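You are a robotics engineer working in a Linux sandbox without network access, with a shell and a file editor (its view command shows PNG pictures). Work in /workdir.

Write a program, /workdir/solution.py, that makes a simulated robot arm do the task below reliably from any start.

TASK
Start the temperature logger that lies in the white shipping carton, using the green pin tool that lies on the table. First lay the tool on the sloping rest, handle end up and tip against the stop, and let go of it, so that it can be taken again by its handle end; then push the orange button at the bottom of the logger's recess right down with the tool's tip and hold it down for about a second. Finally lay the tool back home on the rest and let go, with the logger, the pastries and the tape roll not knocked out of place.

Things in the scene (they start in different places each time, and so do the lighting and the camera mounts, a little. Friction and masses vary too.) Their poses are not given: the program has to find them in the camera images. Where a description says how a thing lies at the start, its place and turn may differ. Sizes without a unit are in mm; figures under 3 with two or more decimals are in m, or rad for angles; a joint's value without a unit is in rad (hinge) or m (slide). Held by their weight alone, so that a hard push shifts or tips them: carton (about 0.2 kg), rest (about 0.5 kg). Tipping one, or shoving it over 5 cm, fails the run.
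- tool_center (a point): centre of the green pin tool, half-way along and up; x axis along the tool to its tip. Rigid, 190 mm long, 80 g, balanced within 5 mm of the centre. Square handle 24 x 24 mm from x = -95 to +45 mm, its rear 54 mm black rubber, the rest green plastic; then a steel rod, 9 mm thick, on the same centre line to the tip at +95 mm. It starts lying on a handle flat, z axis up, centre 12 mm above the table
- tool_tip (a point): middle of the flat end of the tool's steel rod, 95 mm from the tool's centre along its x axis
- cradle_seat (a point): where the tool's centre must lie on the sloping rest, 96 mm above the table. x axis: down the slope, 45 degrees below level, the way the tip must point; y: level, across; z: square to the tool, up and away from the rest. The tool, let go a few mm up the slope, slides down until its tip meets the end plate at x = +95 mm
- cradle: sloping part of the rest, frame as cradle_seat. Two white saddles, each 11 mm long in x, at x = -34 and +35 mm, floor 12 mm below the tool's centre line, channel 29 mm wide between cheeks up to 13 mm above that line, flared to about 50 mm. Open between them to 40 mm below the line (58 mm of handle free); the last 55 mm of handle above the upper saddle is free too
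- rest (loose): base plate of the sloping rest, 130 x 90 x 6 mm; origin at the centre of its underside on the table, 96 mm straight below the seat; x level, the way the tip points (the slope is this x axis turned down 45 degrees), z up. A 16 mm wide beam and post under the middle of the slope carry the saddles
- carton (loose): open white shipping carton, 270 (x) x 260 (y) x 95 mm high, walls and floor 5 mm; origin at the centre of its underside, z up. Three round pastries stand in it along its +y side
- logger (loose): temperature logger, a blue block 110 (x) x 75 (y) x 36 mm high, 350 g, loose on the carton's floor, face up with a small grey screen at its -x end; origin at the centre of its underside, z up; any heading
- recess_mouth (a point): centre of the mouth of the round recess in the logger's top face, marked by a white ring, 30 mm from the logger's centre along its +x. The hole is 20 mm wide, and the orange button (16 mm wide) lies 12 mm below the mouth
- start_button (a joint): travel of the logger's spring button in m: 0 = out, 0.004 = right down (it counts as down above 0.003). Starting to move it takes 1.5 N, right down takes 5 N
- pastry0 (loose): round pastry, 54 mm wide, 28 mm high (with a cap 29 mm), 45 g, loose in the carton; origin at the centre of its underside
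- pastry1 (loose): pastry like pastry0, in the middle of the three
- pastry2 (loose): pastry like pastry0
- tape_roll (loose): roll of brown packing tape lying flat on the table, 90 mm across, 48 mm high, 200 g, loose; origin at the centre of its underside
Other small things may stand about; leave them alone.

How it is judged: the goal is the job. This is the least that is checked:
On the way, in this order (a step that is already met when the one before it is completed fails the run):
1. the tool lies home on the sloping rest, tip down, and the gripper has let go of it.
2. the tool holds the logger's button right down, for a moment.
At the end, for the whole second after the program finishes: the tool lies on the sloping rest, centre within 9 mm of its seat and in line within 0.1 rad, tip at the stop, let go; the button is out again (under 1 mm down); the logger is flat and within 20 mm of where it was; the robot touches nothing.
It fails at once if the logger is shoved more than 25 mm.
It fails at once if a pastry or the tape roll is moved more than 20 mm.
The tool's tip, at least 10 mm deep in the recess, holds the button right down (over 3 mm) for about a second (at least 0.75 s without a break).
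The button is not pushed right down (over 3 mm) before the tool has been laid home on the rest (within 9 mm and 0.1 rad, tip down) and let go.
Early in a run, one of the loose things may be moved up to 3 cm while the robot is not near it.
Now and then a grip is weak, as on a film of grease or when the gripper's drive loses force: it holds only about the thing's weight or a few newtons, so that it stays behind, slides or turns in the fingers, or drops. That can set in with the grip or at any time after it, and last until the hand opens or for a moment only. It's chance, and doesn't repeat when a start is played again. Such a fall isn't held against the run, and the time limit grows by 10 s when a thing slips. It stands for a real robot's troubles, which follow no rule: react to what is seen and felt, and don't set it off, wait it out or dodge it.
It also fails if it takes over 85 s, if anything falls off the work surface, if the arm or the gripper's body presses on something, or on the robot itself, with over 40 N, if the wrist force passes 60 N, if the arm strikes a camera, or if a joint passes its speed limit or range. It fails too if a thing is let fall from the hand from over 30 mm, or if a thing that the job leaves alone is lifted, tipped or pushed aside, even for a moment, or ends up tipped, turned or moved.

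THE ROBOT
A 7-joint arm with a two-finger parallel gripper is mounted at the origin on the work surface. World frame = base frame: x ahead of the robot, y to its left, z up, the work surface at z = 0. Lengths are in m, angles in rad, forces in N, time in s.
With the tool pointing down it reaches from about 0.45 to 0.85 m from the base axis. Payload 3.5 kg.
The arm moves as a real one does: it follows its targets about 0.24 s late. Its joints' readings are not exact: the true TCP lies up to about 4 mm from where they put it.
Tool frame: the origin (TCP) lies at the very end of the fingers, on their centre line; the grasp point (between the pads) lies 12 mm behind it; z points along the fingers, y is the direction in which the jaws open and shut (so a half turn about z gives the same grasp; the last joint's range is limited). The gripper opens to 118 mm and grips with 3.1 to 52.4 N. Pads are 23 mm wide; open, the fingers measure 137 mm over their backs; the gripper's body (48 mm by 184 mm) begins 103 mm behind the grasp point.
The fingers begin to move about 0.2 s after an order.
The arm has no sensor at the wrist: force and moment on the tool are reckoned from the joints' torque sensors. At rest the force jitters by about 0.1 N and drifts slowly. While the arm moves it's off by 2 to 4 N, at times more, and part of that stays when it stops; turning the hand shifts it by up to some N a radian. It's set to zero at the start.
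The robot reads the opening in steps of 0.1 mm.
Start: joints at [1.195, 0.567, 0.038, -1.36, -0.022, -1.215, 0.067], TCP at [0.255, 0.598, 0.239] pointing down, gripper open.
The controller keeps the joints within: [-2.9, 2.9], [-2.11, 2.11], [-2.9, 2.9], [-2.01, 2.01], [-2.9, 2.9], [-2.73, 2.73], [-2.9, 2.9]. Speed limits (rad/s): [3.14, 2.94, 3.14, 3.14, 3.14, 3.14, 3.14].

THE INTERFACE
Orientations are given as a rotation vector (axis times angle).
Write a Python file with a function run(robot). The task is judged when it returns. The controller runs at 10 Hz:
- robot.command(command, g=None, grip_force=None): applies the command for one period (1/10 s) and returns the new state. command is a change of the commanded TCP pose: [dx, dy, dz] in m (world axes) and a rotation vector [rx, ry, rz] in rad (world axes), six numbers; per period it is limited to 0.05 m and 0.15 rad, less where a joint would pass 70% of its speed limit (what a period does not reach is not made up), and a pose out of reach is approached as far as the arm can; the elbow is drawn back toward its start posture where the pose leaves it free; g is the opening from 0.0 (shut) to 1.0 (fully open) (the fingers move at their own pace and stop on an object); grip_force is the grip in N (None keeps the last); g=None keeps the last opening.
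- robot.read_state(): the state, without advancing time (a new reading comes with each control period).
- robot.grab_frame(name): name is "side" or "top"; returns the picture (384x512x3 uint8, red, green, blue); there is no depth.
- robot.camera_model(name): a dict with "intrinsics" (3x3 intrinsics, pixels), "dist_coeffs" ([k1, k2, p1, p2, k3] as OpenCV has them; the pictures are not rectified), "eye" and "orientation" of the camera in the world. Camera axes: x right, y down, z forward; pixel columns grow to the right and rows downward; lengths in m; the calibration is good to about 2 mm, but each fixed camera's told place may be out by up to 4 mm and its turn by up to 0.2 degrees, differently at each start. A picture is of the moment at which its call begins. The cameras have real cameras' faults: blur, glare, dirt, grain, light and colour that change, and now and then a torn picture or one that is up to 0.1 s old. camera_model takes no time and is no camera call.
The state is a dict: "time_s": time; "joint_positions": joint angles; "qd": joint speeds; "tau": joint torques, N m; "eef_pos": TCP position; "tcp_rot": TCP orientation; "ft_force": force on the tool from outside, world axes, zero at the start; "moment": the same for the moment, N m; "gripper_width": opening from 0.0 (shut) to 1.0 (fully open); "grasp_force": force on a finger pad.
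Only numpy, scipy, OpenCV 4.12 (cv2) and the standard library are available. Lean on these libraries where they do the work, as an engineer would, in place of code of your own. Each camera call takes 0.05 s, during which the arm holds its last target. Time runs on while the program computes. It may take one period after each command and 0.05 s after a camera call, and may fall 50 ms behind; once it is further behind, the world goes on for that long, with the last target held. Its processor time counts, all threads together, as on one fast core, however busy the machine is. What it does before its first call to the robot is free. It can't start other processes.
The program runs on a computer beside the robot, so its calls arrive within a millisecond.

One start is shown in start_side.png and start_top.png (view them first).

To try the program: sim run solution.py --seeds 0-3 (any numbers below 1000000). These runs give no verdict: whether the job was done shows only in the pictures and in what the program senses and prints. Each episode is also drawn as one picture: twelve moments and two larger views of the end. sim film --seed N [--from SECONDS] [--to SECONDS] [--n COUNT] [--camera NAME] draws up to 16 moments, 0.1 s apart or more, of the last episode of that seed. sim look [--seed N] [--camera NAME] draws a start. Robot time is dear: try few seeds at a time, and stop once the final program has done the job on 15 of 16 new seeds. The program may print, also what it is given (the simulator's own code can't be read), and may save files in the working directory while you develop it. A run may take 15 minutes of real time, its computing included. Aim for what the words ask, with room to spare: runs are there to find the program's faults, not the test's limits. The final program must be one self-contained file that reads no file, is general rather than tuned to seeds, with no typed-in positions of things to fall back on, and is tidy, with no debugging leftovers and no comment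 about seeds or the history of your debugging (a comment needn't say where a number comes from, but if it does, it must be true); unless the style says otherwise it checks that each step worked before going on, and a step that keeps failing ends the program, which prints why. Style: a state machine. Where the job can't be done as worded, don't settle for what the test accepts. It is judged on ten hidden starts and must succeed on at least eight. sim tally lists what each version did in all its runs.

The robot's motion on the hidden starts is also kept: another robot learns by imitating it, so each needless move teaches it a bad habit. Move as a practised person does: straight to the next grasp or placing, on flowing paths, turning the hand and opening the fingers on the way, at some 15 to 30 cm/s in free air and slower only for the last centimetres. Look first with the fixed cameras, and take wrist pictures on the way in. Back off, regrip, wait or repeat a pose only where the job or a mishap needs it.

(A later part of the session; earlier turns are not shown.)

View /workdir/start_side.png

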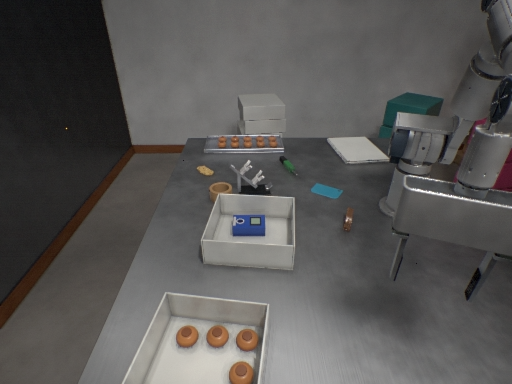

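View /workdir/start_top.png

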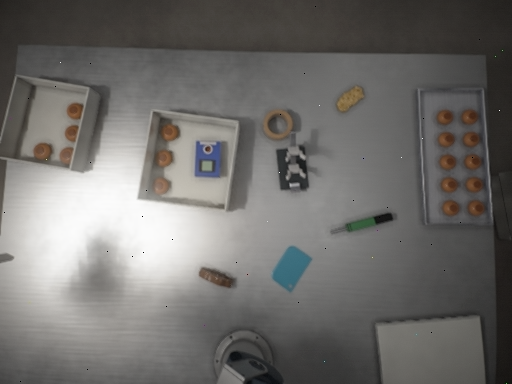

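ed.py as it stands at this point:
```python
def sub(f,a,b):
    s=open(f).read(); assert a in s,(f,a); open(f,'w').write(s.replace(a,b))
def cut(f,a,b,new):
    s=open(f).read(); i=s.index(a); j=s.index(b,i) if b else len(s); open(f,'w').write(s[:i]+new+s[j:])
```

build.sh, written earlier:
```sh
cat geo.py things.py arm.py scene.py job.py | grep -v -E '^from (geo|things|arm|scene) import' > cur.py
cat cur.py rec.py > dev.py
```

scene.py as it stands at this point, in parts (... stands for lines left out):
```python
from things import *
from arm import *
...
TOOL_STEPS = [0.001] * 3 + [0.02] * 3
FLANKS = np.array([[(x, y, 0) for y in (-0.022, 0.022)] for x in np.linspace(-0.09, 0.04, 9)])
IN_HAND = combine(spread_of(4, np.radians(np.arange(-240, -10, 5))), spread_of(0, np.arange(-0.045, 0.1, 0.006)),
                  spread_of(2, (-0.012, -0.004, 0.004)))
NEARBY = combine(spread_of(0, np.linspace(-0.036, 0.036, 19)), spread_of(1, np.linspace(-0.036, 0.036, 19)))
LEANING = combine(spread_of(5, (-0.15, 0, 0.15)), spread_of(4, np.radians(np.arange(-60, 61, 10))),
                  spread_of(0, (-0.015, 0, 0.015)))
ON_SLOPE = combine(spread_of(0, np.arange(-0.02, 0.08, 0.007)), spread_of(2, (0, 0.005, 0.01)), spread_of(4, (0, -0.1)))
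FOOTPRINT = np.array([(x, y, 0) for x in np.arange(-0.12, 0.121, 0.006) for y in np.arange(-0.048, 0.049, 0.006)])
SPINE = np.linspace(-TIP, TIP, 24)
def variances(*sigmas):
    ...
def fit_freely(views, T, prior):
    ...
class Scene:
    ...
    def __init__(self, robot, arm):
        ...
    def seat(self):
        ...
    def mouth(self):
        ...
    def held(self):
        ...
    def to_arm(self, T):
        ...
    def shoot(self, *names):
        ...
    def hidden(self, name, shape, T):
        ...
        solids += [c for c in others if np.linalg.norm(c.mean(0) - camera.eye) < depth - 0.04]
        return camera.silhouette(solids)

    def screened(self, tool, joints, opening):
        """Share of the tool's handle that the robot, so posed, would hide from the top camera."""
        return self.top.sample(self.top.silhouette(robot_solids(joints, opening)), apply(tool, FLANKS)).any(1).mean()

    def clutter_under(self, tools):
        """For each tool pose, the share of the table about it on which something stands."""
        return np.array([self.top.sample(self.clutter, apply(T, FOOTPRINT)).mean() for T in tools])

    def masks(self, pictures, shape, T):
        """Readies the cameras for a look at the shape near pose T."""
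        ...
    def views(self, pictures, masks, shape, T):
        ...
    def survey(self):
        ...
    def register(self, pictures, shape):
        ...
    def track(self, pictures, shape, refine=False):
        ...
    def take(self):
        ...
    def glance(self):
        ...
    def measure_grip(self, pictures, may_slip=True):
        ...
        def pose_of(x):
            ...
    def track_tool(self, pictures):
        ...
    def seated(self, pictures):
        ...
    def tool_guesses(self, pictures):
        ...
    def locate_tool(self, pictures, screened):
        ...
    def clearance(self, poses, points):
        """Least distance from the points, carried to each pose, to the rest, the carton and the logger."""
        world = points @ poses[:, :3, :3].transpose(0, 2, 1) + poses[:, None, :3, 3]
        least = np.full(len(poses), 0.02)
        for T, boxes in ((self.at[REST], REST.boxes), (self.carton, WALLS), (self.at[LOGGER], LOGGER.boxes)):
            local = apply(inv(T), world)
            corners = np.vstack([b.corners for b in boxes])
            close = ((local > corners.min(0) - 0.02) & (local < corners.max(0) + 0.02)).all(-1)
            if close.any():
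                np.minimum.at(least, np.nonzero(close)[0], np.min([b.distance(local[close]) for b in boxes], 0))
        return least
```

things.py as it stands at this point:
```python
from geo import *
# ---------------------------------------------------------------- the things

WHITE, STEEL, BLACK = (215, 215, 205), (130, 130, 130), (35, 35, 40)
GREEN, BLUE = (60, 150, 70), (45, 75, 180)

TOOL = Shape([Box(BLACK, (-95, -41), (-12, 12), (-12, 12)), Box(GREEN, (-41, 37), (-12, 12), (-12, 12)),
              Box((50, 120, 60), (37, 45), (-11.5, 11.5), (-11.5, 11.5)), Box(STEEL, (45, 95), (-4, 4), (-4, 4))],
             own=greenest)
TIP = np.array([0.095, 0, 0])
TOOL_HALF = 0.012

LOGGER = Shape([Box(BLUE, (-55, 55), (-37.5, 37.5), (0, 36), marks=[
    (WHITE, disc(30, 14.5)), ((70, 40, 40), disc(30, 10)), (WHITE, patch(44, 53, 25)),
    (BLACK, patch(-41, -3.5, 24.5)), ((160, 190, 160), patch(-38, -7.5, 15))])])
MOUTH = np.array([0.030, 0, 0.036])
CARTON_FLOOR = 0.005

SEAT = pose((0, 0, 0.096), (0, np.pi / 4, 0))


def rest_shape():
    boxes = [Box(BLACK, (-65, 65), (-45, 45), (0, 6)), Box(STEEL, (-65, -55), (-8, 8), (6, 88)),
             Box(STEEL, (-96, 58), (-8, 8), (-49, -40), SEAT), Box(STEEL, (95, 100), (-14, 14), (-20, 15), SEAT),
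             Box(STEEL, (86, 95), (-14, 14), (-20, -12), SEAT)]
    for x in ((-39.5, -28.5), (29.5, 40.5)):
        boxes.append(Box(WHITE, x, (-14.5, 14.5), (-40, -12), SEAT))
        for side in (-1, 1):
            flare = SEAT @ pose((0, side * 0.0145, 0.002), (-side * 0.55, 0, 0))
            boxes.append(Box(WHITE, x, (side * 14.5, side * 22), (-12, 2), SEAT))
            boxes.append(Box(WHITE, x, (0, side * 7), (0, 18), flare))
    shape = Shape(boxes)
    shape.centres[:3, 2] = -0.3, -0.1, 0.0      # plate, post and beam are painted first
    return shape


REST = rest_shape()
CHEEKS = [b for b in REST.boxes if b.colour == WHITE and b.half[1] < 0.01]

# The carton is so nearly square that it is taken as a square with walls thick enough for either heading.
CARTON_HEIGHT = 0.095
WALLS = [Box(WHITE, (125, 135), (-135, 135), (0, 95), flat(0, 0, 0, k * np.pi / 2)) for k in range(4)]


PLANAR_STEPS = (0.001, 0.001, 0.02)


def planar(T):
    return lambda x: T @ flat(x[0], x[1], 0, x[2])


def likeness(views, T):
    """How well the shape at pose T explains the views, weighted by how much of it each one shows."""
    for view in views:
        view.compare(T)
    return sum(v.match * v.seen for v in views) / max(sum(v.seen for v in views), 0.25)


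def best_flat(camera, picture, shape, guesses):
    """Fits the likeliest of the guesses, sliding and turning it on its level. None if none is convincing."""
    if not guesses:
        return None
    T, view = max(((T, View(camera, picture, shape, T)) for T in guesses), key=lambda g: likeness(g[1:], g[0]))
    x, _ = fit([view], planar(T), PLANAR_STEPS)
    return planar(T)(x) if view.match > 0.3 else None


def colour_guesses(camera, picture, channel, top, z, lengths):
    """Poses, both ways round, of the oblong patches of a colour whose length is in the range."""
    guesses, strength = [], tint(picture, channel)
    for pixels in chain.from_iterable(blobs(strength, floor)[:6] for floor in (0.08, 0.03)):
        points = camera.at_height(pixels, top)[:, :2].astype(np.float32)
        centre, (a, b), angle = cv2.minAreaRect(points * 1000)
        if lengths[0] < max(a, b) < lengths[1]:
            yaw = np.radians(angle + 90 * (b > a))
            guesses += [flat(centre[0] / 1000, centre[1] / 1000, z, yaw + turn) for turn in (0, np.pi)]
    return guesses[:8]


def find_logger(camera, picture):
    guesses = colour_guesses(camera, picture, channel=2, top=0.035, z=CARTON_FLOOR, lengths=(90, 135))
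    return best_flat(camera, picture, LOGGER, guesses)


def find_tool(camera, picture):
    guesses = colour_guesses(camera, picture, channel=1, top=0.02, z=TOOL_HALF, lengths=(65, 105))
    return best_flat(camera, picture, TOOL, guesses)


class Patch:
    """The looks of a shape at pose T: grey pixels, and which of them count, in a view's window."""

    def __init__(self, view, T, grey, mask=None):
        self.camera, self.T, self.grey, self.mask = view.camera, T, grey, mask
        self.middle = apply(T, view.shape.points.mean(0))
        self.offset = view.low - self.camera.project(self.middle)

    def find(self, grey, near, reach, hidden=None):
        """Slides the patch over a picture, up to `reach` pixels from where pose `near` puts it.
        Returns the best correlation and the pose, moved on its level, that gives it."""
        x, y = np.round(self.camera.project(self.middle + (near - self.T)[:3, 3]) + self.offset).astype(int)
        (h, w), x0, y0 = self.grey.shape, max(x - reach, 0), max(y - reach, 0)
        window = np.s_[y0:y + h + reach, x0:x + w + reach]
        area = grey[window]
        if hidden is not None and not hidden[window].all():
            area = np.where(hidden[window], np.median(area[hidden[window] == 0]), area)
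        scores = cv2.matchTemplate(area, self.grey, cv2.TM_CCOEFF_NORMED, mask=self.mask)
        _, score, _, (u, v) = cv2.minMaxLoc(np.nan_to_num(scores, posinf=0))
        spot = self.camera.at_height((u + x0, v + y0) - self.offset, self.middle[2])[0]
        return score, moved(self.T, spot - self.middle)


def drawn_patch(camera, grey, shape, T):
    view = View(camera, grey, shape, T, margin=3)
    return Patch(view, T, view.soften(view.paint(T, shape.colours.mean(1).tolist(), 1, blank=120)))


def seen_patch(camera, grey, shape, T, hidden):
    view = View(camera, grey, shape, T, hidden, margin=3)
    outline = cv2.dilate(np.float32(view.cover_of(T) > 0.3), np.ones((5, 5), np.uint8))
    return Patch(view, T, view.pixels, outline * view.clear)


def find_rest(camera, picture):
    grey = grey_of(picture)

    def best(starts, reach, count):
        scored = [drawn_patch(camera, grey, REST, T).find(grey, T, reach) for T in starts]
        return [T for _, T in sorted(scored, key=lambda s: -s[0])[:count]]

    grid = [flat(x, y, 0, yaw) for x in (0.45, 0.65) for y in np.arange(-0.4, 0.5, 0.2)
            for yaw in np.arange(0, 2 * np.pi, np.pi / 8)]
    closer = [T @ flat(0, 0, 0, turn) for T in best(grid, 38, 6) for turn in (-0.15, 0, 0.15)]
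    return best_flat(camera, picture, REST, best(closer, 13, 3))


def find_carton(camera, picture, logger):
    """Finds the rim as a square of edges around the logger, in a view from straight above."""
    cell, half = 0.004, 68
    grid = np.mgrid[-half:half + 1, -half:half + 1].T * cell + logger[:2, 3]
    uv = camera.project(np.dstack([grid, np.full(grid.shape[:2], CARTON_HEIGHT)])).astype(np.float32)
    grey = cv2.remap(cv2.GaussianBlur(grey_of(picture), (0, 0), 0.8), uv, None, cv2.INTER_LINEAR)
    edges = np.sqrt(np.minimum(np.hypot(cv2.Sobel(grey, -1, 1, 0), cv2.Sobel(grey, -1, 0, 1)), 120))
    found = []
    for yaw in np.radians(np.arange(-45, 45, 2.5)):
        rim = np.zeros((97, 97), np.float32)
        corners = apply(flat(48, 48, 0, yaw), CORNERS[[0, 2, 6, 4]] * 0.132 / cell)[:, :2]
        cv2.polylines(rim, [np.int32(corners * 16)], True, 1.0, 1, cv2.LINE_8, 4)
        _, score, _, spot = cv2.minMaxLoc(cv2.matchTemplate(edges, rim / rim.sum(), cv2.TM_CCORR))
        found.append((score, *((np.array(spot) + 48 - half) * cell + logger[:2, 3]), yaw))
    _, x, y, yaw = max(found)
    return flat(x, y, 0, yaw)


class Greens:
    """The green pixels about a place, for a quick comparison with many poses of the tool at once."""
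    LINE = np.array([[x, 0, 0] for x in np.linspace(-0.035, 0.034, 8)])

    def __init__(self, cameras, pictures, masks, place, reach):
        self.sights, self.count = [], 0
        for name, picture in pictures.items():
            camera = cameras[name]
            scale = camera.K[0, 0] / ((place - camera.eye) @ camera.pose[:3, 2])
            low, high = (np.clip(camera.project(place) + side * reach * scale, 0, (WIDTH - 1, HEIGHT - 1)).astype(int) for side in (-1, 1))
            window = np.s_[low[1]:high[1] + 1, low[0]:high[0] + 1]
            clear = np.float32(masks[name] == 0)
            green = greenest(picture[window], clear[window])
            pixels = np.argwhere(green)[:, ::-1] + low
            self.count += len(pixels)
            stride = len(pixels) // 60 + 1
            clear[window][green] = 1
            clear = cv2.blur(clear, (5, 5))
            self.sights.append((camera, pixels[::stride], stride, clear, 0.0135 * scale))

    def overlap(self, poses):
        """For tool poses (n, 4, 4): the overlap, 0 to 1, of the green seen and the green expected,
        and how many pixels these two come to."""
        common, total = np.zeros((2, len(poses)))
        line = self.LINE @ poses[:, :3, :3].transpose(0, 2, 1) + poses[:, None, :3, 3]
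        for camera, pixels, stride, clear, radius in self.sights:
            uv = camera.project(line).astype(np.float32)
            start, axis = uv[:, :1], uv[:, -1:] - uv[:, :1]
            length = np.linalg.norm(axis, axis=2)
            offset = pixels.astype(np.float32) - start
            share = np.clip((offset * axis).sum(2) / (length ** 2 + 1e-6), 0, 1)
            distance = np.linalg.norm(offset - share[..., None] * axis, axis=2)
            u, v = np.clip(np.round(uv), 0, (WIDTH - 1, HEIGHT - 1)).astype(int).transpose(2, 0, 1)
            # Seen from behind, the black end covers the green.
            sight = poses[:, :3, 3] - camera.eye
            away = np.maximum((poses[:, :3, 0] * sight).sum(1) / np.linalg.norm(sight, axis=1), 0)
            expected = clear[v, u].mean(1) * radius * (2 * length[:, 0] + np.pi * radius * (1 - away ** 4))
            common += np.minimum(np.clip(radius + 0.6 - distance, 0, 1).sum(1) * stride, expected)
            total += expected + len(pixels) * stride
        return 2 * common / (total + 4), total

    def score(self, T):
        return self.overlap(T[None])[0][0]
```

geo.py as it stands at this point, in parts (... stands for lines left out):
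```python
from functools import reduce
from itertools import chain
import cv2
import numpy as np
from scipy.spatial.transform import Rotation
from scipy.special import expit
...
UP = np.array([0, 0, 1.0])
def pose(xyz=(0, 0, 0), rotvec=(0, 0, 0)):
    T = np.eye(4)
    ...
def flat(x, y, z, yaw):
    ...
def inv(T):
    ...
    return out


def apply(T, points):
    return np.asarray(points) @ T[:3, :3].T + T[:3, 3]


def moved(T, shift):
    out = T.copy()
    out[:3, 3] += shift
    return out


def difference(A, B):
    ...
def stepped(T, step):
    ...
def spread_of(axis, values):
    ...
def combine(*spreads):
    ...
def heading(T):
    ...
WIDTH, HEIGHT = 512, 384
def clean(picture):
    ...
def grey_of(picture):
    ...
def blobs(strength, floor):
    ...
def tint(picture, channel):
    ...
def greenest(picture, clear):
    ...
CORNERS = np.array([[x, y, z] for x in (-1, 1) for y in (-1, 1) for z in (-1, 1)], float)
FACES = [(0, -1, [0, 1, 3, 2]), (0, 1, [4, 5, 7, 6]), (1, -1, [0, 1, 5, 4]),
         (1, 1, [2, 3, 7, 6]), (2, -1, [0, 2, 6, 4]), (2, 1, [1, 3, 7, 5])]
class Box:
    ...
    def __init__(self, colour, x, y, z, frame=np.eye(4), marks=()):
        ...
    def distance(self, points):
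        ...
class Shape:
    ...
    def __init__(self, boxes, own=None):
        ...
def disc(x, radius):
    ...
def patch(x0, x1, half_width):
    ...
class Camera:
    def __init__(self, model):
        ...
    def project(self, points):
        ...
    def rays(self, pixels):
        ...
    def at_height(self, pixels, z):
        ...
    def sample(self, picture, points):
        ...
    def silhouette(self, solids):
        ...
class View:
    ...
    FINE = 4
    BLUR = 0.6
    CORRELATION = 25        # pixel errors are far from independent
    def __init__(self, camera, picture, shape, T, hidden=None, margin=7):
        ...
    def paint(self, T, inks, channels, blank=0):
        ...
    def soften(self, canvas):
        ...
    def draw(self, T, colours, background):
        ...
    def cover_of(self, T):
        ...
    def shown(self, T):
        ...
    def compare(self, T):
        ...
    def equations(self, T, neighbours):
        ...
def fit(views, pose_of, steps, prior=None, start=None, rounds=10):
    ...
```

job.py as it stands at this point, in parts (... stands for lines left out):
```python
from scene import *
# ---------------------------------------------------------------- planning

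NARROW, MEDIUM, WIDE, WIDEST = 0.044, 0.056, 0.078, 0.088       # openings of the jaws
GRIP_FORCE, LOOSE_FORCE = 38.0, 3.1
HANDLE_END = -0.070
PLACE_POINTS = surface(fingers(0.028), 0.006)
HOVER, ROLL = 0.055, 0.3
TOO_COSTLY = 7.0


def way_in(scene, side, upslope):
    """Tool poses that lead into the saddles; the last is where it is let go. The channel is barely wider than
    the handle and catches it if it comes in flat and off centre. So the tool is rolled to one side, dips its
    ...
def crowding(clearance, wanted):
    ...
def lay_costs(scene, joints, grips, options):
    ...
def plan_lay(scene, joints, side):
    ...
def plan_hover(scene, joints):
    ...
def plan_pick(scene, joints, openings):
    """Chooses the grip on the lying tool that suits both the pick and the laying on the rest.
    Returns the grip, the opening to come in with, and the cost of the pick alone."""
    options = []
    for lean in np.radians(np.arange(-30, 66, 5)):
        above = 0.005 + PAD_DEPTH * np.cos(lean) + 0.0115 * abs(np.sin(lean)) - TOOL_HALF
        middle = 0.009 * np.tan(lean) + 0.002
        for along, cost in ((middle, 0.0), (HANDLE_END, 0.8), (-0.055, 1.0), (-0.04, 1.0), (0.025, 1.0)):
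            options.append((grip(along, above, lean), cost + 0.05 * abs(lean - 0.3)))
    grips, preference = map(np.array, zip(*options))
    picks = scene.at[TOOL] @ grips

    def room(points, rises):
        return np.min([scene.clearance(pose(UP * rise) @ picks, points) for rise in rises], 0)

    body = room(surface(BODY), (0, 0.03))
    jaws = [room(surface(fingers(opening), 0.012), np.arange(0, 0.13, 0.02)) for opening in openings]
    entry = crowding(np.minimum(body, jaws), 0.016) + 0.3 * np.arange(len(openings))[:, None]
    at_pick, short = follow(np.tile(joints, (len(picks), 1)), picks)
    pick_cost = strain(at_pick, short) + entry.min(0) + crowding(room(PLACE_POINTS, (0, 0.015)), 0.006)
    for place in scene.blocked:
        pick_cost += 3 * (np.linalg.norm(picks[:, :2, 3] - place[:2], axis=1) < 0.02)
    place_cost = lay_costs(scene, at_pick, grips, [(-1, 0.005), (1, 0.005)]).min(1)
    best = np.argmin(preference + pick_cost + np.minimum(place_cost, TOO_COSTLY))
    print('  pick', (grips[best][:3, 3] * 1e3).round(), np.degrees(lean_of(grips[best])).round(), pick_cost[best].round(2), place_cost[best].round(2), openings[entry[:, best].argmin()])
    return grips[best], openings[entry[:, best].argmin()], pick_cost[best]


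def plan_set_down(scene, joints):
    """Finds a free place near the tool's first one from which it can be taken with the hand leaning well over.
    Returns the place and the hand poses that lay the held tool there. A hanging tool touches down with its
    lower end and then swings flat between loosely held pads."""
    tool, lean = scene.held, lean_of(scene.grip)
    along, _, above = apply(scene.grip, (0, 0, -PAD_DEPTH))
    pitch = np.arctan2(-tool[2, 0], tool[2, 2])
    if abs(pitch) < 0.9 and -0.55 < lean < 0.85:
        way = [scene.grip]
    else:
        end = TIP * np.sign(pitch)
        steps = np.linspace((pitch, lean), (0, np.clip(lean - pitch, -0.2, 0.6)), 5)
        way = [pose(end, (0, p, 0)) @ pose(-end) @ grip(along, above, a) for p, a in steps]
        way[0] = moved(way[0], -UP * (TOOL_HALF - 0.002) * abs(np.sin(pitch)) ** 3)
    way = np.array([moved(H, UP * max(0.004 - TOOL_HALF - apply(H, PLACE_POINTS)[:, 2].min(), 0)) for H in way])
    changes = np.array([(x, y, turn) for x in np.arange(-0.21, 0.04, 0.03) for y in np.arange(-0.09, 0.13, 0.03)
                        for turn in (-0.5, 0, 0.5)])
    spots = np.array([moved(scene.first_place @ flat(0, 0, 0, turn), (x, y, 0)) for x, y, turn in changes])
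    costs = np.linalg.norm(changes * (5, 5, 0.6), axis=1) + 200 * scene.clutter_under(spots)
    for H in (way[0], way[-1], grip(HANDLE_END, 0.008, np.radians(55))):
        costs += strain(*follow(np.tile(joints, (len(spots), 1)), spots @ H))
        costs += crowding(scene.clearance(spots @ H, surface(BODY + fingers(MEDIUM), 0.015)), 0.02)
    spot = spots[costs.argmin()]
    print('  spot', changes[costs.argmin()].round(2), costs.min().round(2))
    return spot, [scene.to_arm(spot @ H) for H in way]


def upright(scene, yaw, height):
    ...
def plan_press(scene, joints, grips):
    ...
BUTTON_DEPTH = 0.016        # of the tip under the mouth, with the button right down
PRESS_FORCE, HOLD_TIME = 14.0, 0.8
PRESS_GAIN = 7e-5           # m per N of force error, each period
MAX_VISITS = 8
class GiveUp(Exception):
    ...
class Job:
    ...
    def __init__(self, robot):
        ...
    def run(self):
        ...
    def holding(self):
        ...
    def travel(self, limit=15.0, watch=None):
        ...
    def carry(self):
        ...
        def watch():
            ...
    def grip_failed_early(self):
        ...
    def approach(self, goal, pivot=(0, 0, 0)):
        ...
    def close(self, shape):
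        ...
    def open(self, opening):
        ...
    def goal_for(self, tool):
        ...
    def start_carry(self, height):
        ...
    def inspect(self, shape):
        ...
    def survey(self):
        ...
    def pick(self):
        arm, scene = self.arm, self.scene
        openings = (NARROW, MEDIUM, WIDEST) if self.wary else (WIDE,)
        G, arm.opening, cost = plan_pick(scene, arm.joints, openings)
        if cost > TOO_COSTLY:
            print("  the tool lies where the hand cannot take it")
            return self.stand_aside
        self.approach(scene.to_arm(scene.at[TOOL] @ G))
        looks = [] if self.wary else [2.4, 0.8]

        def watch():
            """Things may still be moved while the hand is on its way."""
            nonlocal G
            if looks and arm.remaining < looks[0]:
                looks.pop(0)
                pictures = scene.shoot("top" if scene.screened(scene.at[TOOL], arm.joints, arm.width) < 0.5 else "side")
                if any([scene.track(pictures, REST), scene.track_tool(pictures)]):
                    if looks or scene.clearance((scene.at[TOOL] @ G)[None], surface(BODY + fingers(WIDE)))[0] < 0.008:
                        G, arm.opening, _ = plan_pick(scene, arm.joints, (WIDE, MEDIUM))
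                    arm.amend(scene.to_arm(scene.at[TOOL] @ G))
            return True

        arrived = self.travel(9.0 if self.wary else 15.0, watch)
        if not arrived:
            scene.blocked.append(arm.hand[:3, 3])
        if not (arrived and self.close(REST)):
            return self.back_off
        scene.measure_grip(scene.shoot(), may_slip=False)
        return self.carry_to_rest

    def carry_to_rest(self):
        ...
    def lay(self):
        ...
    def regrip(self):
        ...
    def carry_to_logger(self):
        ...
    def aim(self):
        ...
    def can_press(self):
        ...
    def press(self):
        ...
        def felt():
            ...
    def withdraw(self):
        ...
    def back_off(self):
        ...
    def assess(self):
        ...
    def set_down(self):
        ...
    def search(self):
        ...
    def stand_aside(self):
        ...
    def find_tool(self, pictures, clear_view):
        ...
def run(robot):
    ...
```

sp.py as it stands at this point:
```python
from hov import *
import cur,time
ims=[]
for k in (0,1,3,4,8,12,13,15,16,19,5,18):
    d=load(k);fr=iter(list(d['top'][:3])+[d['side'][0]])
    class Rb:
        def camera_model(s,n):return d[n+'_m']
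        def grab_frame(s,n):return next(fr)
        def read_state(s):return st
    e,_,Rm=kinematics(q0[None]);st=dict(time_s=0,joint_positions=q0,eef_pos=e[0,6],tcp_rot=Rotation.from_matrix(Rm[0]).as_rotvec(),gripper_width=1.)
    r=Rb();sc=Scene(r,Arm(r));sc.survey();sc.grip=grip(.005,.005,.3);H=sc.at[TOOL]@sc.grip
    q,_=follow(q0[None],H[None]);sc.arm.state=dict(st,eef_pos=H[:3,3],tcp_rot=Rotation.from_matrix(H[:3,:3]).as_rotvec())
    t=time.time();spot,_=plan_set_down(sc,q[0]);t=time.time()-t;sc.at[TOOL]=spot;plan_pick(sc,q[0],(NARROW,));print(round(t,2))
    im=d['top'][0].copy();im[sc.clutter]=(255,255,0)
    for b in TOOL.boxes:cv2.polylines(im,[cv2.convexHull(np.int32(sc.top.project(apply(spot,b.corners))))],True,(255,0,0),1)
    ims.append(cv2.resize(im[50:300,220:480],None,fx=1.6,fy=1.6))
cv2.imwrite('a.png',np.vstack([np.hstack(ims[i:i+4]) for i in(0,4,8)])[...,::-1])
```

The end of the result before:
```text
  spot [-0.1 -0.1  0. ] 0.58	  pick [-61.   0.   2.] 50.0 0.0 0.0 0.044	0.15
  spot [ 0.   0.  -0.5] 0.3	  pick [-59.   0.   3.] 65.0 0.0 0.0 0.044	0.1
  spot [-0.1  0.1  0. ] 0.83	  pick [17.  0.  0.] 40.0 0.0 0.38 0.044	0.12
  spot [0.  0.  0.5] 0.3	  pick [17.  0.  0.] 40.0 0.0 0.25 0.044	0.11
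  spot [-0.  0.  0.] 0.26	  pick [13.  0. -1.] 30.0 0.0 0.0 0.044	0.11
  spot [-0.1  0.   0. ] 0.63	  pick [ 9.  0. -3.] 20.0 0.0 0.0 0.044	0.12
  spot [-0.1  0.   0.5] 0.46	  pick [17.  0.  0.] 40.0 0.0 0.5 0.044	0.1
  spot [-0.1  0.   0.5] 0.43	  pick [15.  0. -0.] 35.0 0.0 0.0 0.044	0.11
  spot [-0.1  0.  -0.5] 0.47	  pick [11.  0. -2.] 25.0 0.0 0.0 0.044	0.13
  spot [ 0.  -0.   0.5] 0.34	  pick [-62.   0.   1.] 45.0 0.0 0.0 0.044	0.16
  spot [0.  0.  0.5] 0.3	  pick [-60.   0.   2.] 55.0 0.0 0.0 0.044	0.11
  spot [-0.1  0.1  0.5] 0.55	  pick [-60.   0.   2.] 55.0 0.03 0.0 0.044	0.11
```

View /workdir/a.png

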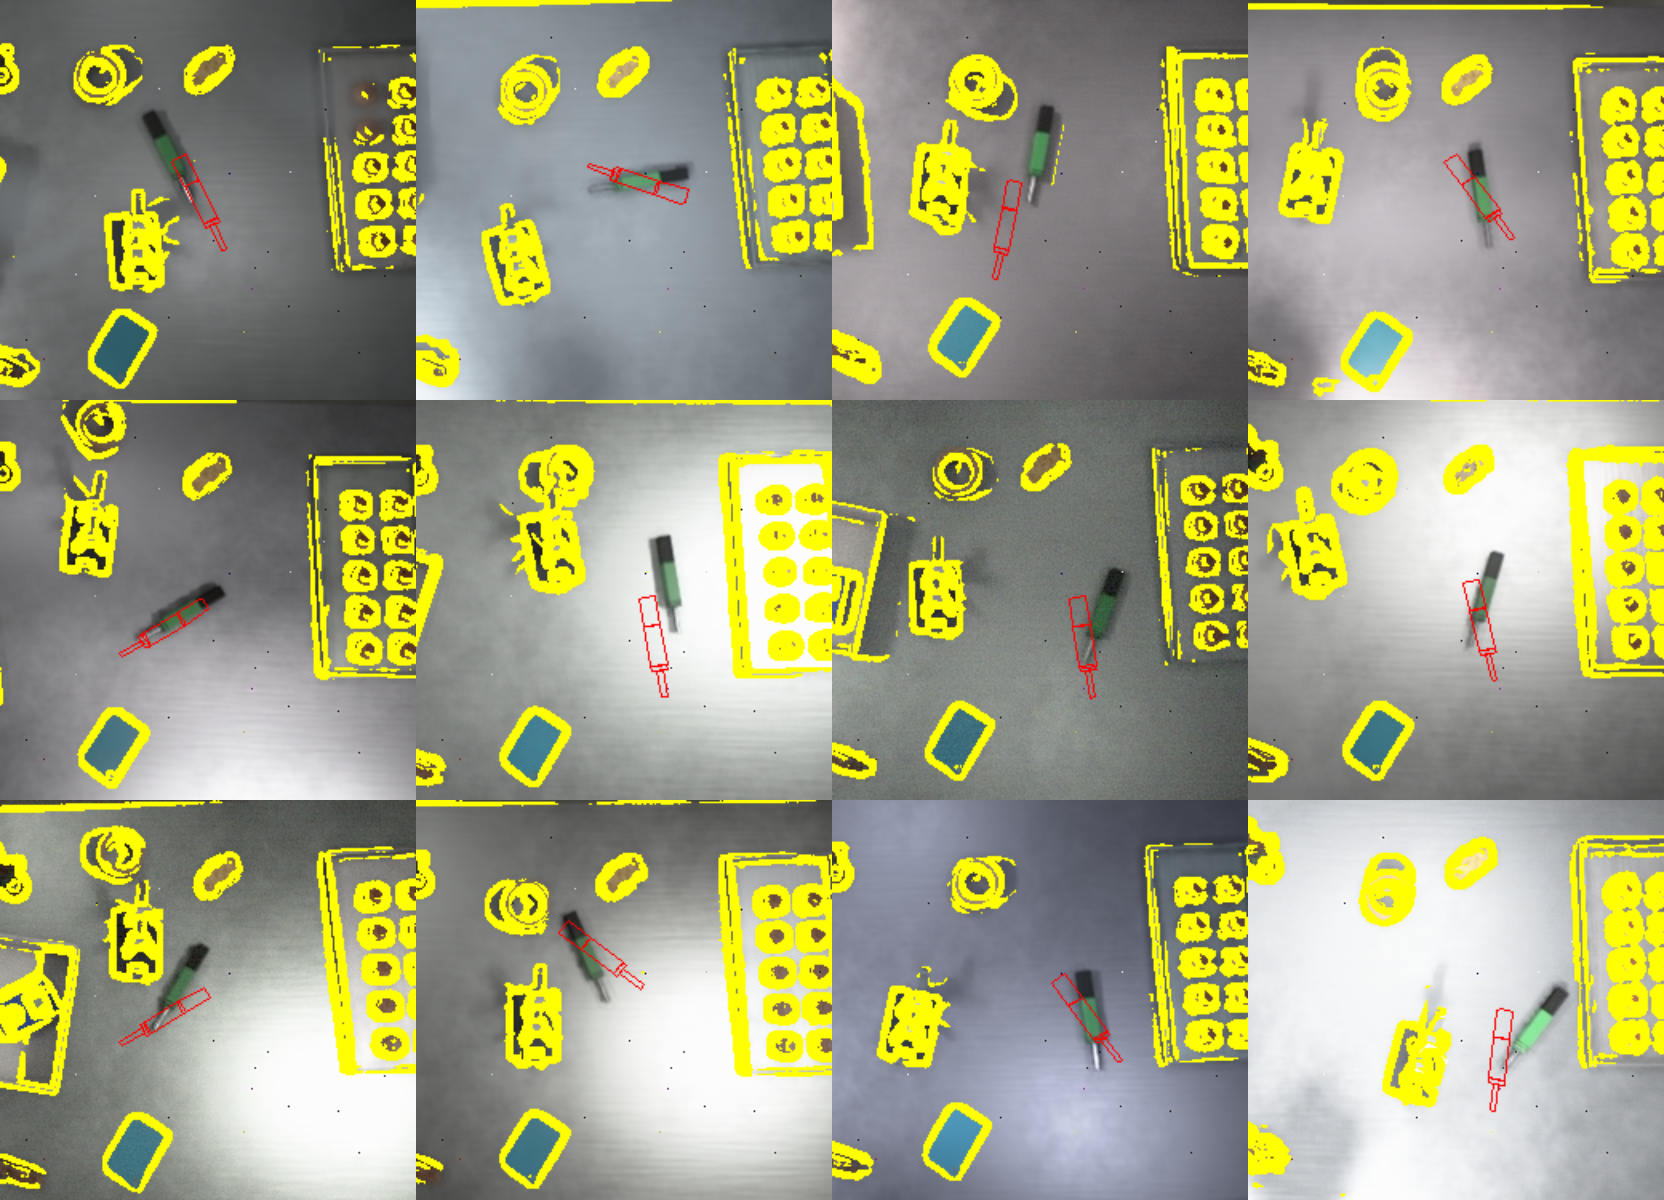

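```bash
cd /workdir && export OPENBLAS_NUM_THREADS=1 && python - <<'E'
from ed import *
cut('scene.py','    def clutter_under','    def masks','''    def clutter_at(self, poses, points):
        """How many of the points, carried to each pose, come low over something that stands on the table."""
        world = carried(poses, points)
        low = np.nonzero(world[..., 2] < 0.06)
        return np.bincount(low[0], self.top.sample(self.clutter, world[low]), len(poses))

''')
sub('scene.py','world = points @ poses[:, :3, :3].transpose(0, 2, 1) + poses[:, None, :3, 3]','world = carried(poses, points)')
sub('things.py','self.LINE @ poses[:, :3, :3].transpose(0, 2, 1) + poses[:, None, :3, 3]','carried(poses, self.LINE)')
sub('geo.py','def moved(','''def carried(poses, points):
    """apply() for a stack of poses."""
    return points @ poses[:, :3, :3].transpose(0, 2, 1) + poses[:, None, :3, 3]


def moved(''')
fp=[l for l in open('scene.py') if l.startswith('FOOTPRINT')][0]
sub('scene.py',fp,'');sub('job.py','HOVER, ROLL',fp+'HOVER, ROLL')
sub('job.py','200 * scene.clutter_under(spots)','0.3 * scene.clutter_at(spots, FOOTPRINT)')
cut('job.py','    body = room(surface(BODY)','    at_pick, short','''    body, jaws = surface(BODY), [surface(fingers(opening), 0.012) for opening in openings]
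    gaps = np.minimum(room(body, (0, 0.03)), [room(points, np.arange(0, 0.13, 0.02)) for points in jaws])
    clutter = scene.clutter_at(picks, body) + [scene.clutter_at(picks, points) for points in jaws]
    entry = crowding(gaps, 0.016) + 2 * np.tanh(clutter / 15) + 0.4 * np.arange(len(openings))[:, None]
''')
sub('job.py','if self.wary else (WIDE,)','if self.wary else (WIDE, MEDIUM)')
sub('job.py','plan_pick(scene, arm.joints, (WIDE, MEDIUM))','plan_pick(scene, arm.joints, openings)')
s=open('sp.py').read()
s=s.replace('(0,1,3,4,8,12,13,15,16,19,5,18)','range(20)').replace('sc.survey();','sc.survey();t=time.time();plan_pick(sc,q0,(WIDE,MEDIUM));print(round(time.time()-t,2));')
open('sp2.py','w').write(s)
E
sh build.sh; python sp2.py | grep -v shifts | paste - - - - -; echo '{}' > faults.txt; sed -n '/^class GiveUp/,$p' job.py
```

```text
  pick [-63.   0.  -0.] 35.0 0.2 0.48 0.078	0.15	  spot [-0.1 -0.1  0. ] 0.58	  pick [-61.   0.   2.] 50.0 0.0 0.0 0.044	0.16
  pick [-62.   0.   0.] 40.0 0.26 1.02 0.078	0.12	  spot [ 0.   0.  -0.5] 0.3	  pick [-60.   0.   2.] 55.0 0.0 0.16 0.044	0.11
  pick [17.  0.  0.] 40.0 0.13 0.03 0.078	0.13	  spot [-0.1  0.   0. ] 0.36	  pick [15.  0. -0.] 35.0 0.0 0.01 0.044	0.13
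  pick [17.  0.  0.] 40.0 0.52 0.32 0.078	0.12	  spot [-0.1  0.1  0. ] 0.83	  pick [17.  0.  0.] 40.0 0.0 0.38 0.044	0.13
  pick [17.  0.  0.] 40.0 0.0 0.21 0.078	0.11	  spot [0.  0.  0.5] 0.3	  pick [17.  0.  0.] 40.0 0.0 0.25 0.044	0.1
  pick [-62.   0.   1.] 45.0 0.28 0.2 0.078	0.12	  spot [0.  0.  0.5] 0.3	  pick [-60.   0.   2.] 55.0 0.0 0.0 0.044	0.1
  pick [-61.   0.   2.] 50.0 0.0 0.0 0.078	0.11	  spot [0. 0. 0.] 0.15	  pick [-62.   0.   1.] 45.0 0.0 0.09 0.044	0.12
  pick [-60.   0.   2.] 55.0 0.17 0.18 0.078	0.12	  spot [0. 0. 0.] 0.15	  pick [-60.   0.   2.] 55.0 0.15 0.19 0.044	0.14
  pick [13.  0. -1.] 30.0 0.0 0.0 0.078	0.11	  spot [-0.  0.  0.] 0.26	  pick [13.  0. -1.] 30.0 0.0 0.0 0.044	0.1
  pick [15.  0. -0.] 35.0 0.0 0.01 0.078	0.11	  spot [-0.   0.1 -0.5] 0.46	  pick [15.  0. -0.] 35.0 0.0 0.02 0.044	0.1
  pick [17.  0.  0.] 40.0 0.0 0.98 0.078	0.14	  spot [-0.  -0.   0.5] 0.5	  pick [-62.   0.   1.] 45.0 0.0 0.0 0.044	0.17
  pick [19.  0.  1.] 45.0 0.0 0.62 0.078	0.11	  spot [-0.  0.  0.] 0.18	  pick [19.  0.  1.] 45.0 0.0 0.67 0.044	0.1
  pick [ 9.  0. -3.] 20.0 0.0 0.0 0.078	0.11	  spot [-0.1  0.   0. ] 0.63	  pick [ 9.  0. -3.] 20.0 0.0 0.0 0.044	0.11
  pick [17.  0.  0.] 40.0 0.0 0.43 0.078	0.11	  spot [-0.1  0.   0.5] 0.46	  pick [17.  0.  0.] 40.0 0.0 0.5 0.044	0.1
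  pick [-59.   0.   3.] 65.0 0.0 0.0 0.078	0.13	  spot [0. 0. 0.] 0.13	  pick [-59.   0.   3.] 65.0 0.0 0.0 0.044	0.15
  pick [15.  0. -0.] 35.0 0.0 0.0 0.078	0.11	  spot [-0.1  0.   0.5] 0.43	  pick [15.  0. -0.] 35.0 0.0 0.0 0.044	0.1
  pick [-66.   0.  -3.] 20.0 0.0 0.0 0.078	0.19	  spot [-0.1  0.  -0.5] 0.47	  pick [11.  0. -2.] 25.0 0.0 0.0 0.044	0.13
  pick [-62.   0.   1.] 45.0 0.0 0.0 0.078	0.11	  spot [0. 0. 0.] 0.09	  pick [-61.   0.   2.] 50.0 0.0 0.0 0.044	0.1
  pick [22.  0.  2.] 50.0 0.63 2.56 0.078	0.12	  spot [-0.1  0.1  0.5] 0.55	  pick [-60.   0.   2.] 55.0 0.03 0.0 0.044	0.11
  pick [19.  0.  1.] 45.0 0.01 0.82 0.078	0.13	  spot [ 0.  -0.   0.5] 0.34	  pick [-62.   0.   1.] 45.0 0.0 0.0 0.044	0.15
class GiveUp(Exception):
    pass


class Job:
    """Each state is a method that does one step, checks it, and returns the next state."""

    def __init__(self, robot):
        self.arm = Arm(robot)
        self.scene = Scene(robot, self.arm)
        self.laid = self.pressed = False
        self.astride = False    # the open fingers stand either side of the tool on the rest
        self.taken_at = None    # hand pose at the last closing of the jaws
        self.yaw = 0.0          # turn of the hand between the rest and the logger
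        self.side = 1           # to which the tool is rolled for laying
        self.sidestep = 0.0     # correction across the channel, after the handle has caught on a cheek
        self.false_alarms = 0   # stops at which the tool was found to be well in hand
        self.wary = False       # there has been a mishap

    def run(self):
        state, visits = self.survey, {}
        while state is not None:
            name = state.__name__
            visits[name] = visits.get(name, 0) + 1
            if visits[name] > MAX_VISITS:
                raise GiveUp(f"step '{name}' keeps failing")
            print(f"{self.arm.state['time_s']:5.1f} s  {name}")
            state = state()

    # Building blocks

    def holding(self):
        return self.arm.width > 0.018

    def travel(self, limit=15.0, watch=None):
        """Follows the path, calling `watch` on the way. Stops short, returning False, at a bump over
        `limit` N, if the tool drops, or if `watch` returns False."""
        arm = self.arm
        while arm.remaining > 0:
            arm.tick()
            bump = arm.bump()
            if np.linalg.norm(bump) > limit:
                print(f"  bumped into something: {bump.round(1)} N")
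                arm.recoil(0.003 * bump / np.linalg.norm(bump))
                return False
            if (self.scene.grip is not None and not self.holding()) or (watch and not watch()):
                arm.start()
                return False
        return True

    def carry(self):
        """Follows the path with an eye on the tool."""
        arm, due, doubts = self.arm, self.arm.clock + 0.4, 0

        def watch():
            nonlocal due, doubts
            if self.grip_failed_early():
                return False
            if arm.clock >= due and arm.remaining > 0.3 and self.false_alarms < 2:
                doubts = 0 if self.scene.glance() else doubts + 1
                due = arm.clock + (0 if doubts else 0.45)
            return doubts < 2

        return self.travel(watch=watch)

    def grip_failed_early(self):
        """The pads have lost their force while the tool can still be put straight back."""
        return (self.arm.state["grasp_force"] < GRIP_FORCE / 3
                and np.linalg.norm(self.arm.hand[:3, 3] - self.taken_at[:3, 3]) < 0.025)

    def approach(self, goal, pivot=(0, 0, 0)):
        """Plans the empty hand's way down to the goal, over everything that stands on the table.
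        After a mishap the last centimetres are felt out."""
        arm = self.arm
        arm.start(pivot)
        here, end = arm.target, moved(goal, UP * 0.04 * self.wary)
        if np.linalg.norm(difference(goal, here) * (1, 1, 0, 0.1, 0.1, 0.1)) < 0.04:
            arm.add(moved(goal, UP * max(here[2, 3] - goal[2, 3], 0)), NEAR)
            arm.add(goal, WARY, 0.005)
            return
        if here[2, 3] < 0.17:
            arm.add(moved(here, UP * (0.185 - here[2, 3])), FAST)
        arm.add(moved(goal, UP * max(0.185 - goal[2, 3], 0.08)), FAST, 0.04)
        arm.add(end, NEAR, 0.03 if self.wary else 0.07)
        if self.wary:
            arm.add(goal, WARY, 0.006)

    def close(self, shape):
        """Closes the jaws on the tool, with a look at a standing thing meanwhile. False if they find no tool."""
        arm, scene = self.arm, self.scene
        arm.opening, arm.force = 0.0, GRIP_FORCE
        arm.wait()
        scene.track(scene.shoot(), shape, refine=True)
        for _ in range(12):
            width = arm.width
            arm.wait()
            if arm.width < 0.035 and (arm.state["grasp_force"] > GRIP_FORCE / 2 or width - arm.width < 0.0005):
                break
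        if not 0.018 < arm.width < 0.036:
            return False
        scene.take()
        self.taken_at, self.sidestep, self.false_alarms = arm.target, 0.0, 0
        return True

    def open(self, opening):
        arm = self.arm
        arm.opening, arm.force, self.scene.grip = opening, GRIP_FORCE, None
        for _ in range(10):
            arm.wait()
            if arm.width > opening - 0.006:
                break

    def goal_for(self, tool):
        return self.scene.to_arm(tool) @ self.scene.grip

    def start_carry(self, height):
        """Begins a path for the held tool by raising its lower end to the height."""
        arm, tool = self.arm, self.scene.held
        arm.start(apply(inv(self.scene.grip), TIP))
        rise = height - apply(tool, [TIP, -TIP])[:, 2].min()
        if rise > 0.005:
            arm.add(moved(arm.target, UP * rise), FAST)

    def inspect(self, shape):
        """With the hand at rest: updates the grip and a standing thing's pose. False if the tool is gone."""
        for _ in range(3):
            pictures = self.scene.shoot()
            if not self.holding() or self.scene.measure_grip(pictures):
                break
        self.scene.track(pictures, shape)
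        return self.holding()

    # The job

    def survey(self):
        return self.pick if self.scene.survey() else self.survey

    def pick(self):
        arm, scene = self.arm, self.scene
        openings = (NARROW, MEDIUM, WIDEST) if self.wary else (WIDE, MEDIUM)
        G, arm.opening, cost = plan_pick(scene, arm.joints, openings)
        if cost > TOO_COSTLY:
            print("  the tool lies where the hand cannot take it")
            return self.stand_aside
        self.approach(scene.to_arm(scene.at[TOOL] @ G))
        looks = [] if self.wary else [2.4, 0.8]

        def watch():
            """Things may still be moved while the hand is on its way."""
            nonlocal G
            if looks and arm.remaining < looks[0]:
                looks.pop(0)
                pictures = scene.shoot("top" if scene.screened(scene.at[TOOL], arm.joints, arm.width) < 0.5 else "side")
                if any([scene.track(pictures, REST), scene.track_tool(pictures)]):
                    if looks or scene.clearance((scene.at[TOOL] @ G)[None], surface(BODY + fingers(WIDE)))[0] < 0.008:
                        G, arm.opening, _ = plan_pick(scene, arm.joints, openings)
                    arm.amend(scene.to_arm(scene.at[TOOL] @ G))
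            return True

        arrived = self.travel(9.0 if self.wary else 15.0, watch)
        if not arrived:
            scene.blocked.append(arm.hand[:3, 3])
        if not (arrived and self.close(REST)):
            return self.back_off
        scene.measure_grip(scene.shoot(), may_slip=False)
        return self.carry_to_rest

    def carry_to_rest(self):
        arm, scene = self.arm, self.scene
        self.side, hover, cost = plan_hover(scene, arm.joints)
        slips = scene.slips
        if cost > TOO_COSTLY or slips > 1:
            return self.set_down
        self.start_carry(0.145)
        arm.add(self.goal_for(moved(hover, UP * max(0.155 - apply(hover, TIP)[2], 0.02))), FAST, 0.045)
        arm.add(self.goal_for(hover), NEAR, 0.04)
        if not self.carry():
            return self.assess
        arm.settle()
        if not self.inspect(REST):
            return self.search
        return self.lay if scene.slips == slips else self.carry_to_rest

    def lay(self):
        arm, scene = self.arm, self.scene
        way, _ = plan_lay(scene, arm.joints, self.side)
        above, dipped, home = (self.goal_for(moved(T, scene.seat[:3, 1] * self.sidestep)) for T in way)
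        arm.start(inv(scene.grip)[:3, 3])
        arm.add(above, NEAR)
        arm.add(dipped, SLOW, 0.005)
        arm.add(home, SLOW, 0.0005)
        if not self.travel(limit=12.0) and (not self.holding() or (inv(way[-1]) @ scene.held)[2, 3] > 0.004):
            return self.back_off
        rest = scene.at[REST]
        scene.track(scene.shoot("side"), REST)
        shove = inv(rest) @ scene.at[REST]
        if shove[0, 3] < -0.004:
            # The rest turns towards the side on which it is pushed.
            print("  the handle has caught on a cheek and pushed the rest along")
            self.sidestep = np.clip(self.sidestep - 0.003 * np.sign(heading(shove)), -0.006, 0.006)
            return self.back_off
        passes_saddle = not self.pressed and scene.grip[0, 3] > -0.04
        self.open(WIDEST if passes_saddle else NARROW if self.pressed else MEDIUM)
        scene.at[TOOL] = scene.seat
        if self.pressed:
            return self.withdraw
        self.laid = self.astride = any(scene.seated(scene.shoot()) for _ in range(3))
        return self.regrip if self.laid else self.search

    def regrip(self):
        arm, scene = self.arm, self.scene
        grips = np.array([grip(HANDLE_END, 0, lean) for lean in np.radians(np.arange(40, 91, 5))])
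        G, self.yaw = plan_press(scene, arm.joints, grips)
        goal = scene.to_arm(scene.seat @ G)
        if self.astride:
            arm.start((0, 0, -PAD_DEPTH))
            arm.add(goal, NEAR)
        else:
            arm.opening = MEDIUM
            self.approach(goal, (0, 0, -PAD_DEPTH))
        self.astride = False
        return self.carry_to_logger if self.travel() and self.close(LOGGER) else self.back_off

    def carry_to_logger(self):
        arm, scene = self.arm, self.scene
        self.start_carry(0.135)
        arm.add(self.goal_for(upright(scene, self.yaw, 0.095)), FAST, 0.035)
        arm.add(self.goal_for(upright(scene, self.yaw, 0.028)), NEAR, 0.03)
        if not self.carry():
            return self.assess
        arm.settle()
        return self.aim

    def aim(self):
        if not self.inspect(LOGGER):
            return self.search
        return self.press if self.can_press() else self.carry_to_rest

    def can_press(self):
        G = self.scene.grip
        return self.scene.slips < 2 and -0.09 < apply(G, (0, 0, -PAD_DEPTH))[0] < -0.03 and 0.6 < lean_of(G) < 2.0

    def press(self):
        arm, scene = self.arm, self.scene
        base = arm.push

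        def felt():
            return (arm.push - base)[2], scene.mouth[2] - apply(scene.held, TIP)[2]

        arm.start(apply(inv(scene.grip), TIP))
        arm.add(self.goal_for(upright(scene, self.yaw, 0.005)), SLOW)
        arm.add(self.goal_for(upright(scene, self.yaw, -0.011)), FEEL, 0.002)
        arm.add(self.goal_for(upright(scene, self.yaw, -BUTTON_DEPTH - 0.008)), FEEL / 2, 0.001)
        while arm.remaining > 0 and felt()[0] < 7 and self.holding():
            arm.tick()
        force, depth = felt()
        print('  contact', ((apply(scene.held, TIP) - scene.mouth) * 1e3).round(1), (arm.push - base).round(1))
        if force < 7 or depth < BUTTON_DEPTH / 2:
            print(f"  the press failed: {force:.1f} N at {depth * 1000:.0f} mm")
            arm.recoil(UP * 0.002)
            scene.slips += force < 7
            return self.back_off
        arm.send(moved(arm.target, UP * (arm.hand[2, 3] - arm.target[2, 3] - 0.0005)))
        since, forces = arm.state["time_s"], []
        scene.track(scene.shoot(), REST, refine=True)
        while len(forces) < 3 or arm.state["time_s"] < since + HOLD_TIME - PERIOD / 2:
            forces.append(felt()[0])
            arm.send(moved(arm.target, UP * PRESS_GAIN * (forces[-1] - PRESS_FORCE)))
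        print('  hold', np.round(forces), ((apply(scene.held, TIP) - scene.mouth) * 1e3).round(1))
        if min(forces) < 6 or np.mean(forces) < 8:
            print("  the button was not held down firmly")
            scene.slips += 1
            return self.back_off
        self.pressed = True
        return self.carry_to_rest

    def withdraw(self):
        arm, scene = self.arm, self.scene
        arm.start()
        jaws = arm.target[:3, 1]
        arm.add(moved(arm.target, (UP - jaws[2] * jaws) * 0.07), NEAR)
        self.travel()
        return None if any(scene.seated(scene.shoot()) for _ in range(3)) else self.search

    # Mishaps

    def back_off(self):
        arm, self.wary = self.arm, True
        if self.scene.grip is None:
            self.open(MEDIUM)
        arm.start()
        arm.add(moved(arm.target, UP * 0.035), NEAR)
        self.travel(limit=40)
        return self.assess

    def assess(self):
        arm, scene = self.arm, self.scene
        if scene.grip is not None and self.holding() and self.grip_failed_early():
            print("  the grip is weak: putting the tool back")
            arm.add(self.taken_at, NEAR)
            self.travel()
            return self.search
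        arm.settle()
        slips = scene.slips
        if scene.grip is None or not self.inspect(REST):
            return self.search
        self.false_alarms += scene.slips == slips
        if self.laid and not self.pressed and self.can_press():
            over = np.linalg.norm((apply(scene.held, TIP) - scene.mouth)[:2]) < 0.015
            return self.aim if over else self.carry_to_logger
        return self.carry_to_rest

    def set_down(self):
        """Lays the tool on the table, to take it again with a grip that suits the rest."""
        arm, scene = self.arm, self.scene
        spot, (touch, *swing) = plan_set_down(scene, arm.joints)
        self.start_carry(0.15)
        arm.add(moved(touch, UP * 0.14), FAST, 0.04)
        arm.add(moved(touch, UP * 0.02), NEAR, 0.04)
        arm.add(touch, SLOW, 0.005)
        if not self.travel(limit=9.0) and (not self.holding() or arm.hand[2, 3] > touch[2, 3] + 0.025):
            return self.back_off
        arm.start((0, 0, -PAD_DEPTH))
        for H in swing:
            arm.force = LOOSE_FORCE
            arm.add(H, 2 * SLOW, 0.01)
        self.travel(limit=12.0)
        scene.at[TOOL], scene.grip = spot, None
        return self.back_off

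    def search(self):
        """Looks for the tool from where the hand is."""
        self.wary = True
        self.open(MEDIUM)
        return self.find_tool(self.scene.shoot(), clear_view=False) or self.stand_aside

    def stand_aside(self):
        """Swings the arm out of the cameras' way and looks again."""
        arm, scene = self.arm, self.scene
        arm.start()
        high = moved(arm.target, UP * max(0.22 - arm.target[2, 3], 0))
        arm.add(high, FAST)
        azimuth, height = (-0.7, 0.24) if np.arctan2(high[1, 3], high[0, 3]) > 0.1 else (0.55, 0.38)
        arm.add(flat(0.6 * np.cos(azimuth), 0.6 * np.sin(azimuth), height, azimuth) @ pose(rotvec=(np.pi, 0, 0)), FAST, 0.04)
        self.travel(limit=30)
        pictures = scene.shoot()
        scene.track(pictures, REST, refine=True)
        scene.track(pictures, LOGGER)
        return self.find_tool(pictures, clear_view=True) or self.stand_aside

    def find_tool(self, pictures, clear_view):
        scene = self.scene
        if scene.seated(pictures):
            self.laid = True
            return self.withdraw if self.pressed else self.regrip
        if not clear_view and scene.at[TOOL][2, 3] < 0.02 and scene.track_tool(pictures) is not None:
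            return self.pick
        return self.pick if scene.locate_tool(pictures, 0.5 if clear_view else 0.0) else None


def run(robot):
    try:
        Job(robot).run()
    except GiveUp as reason:
        print("Giving up:", reason)
```

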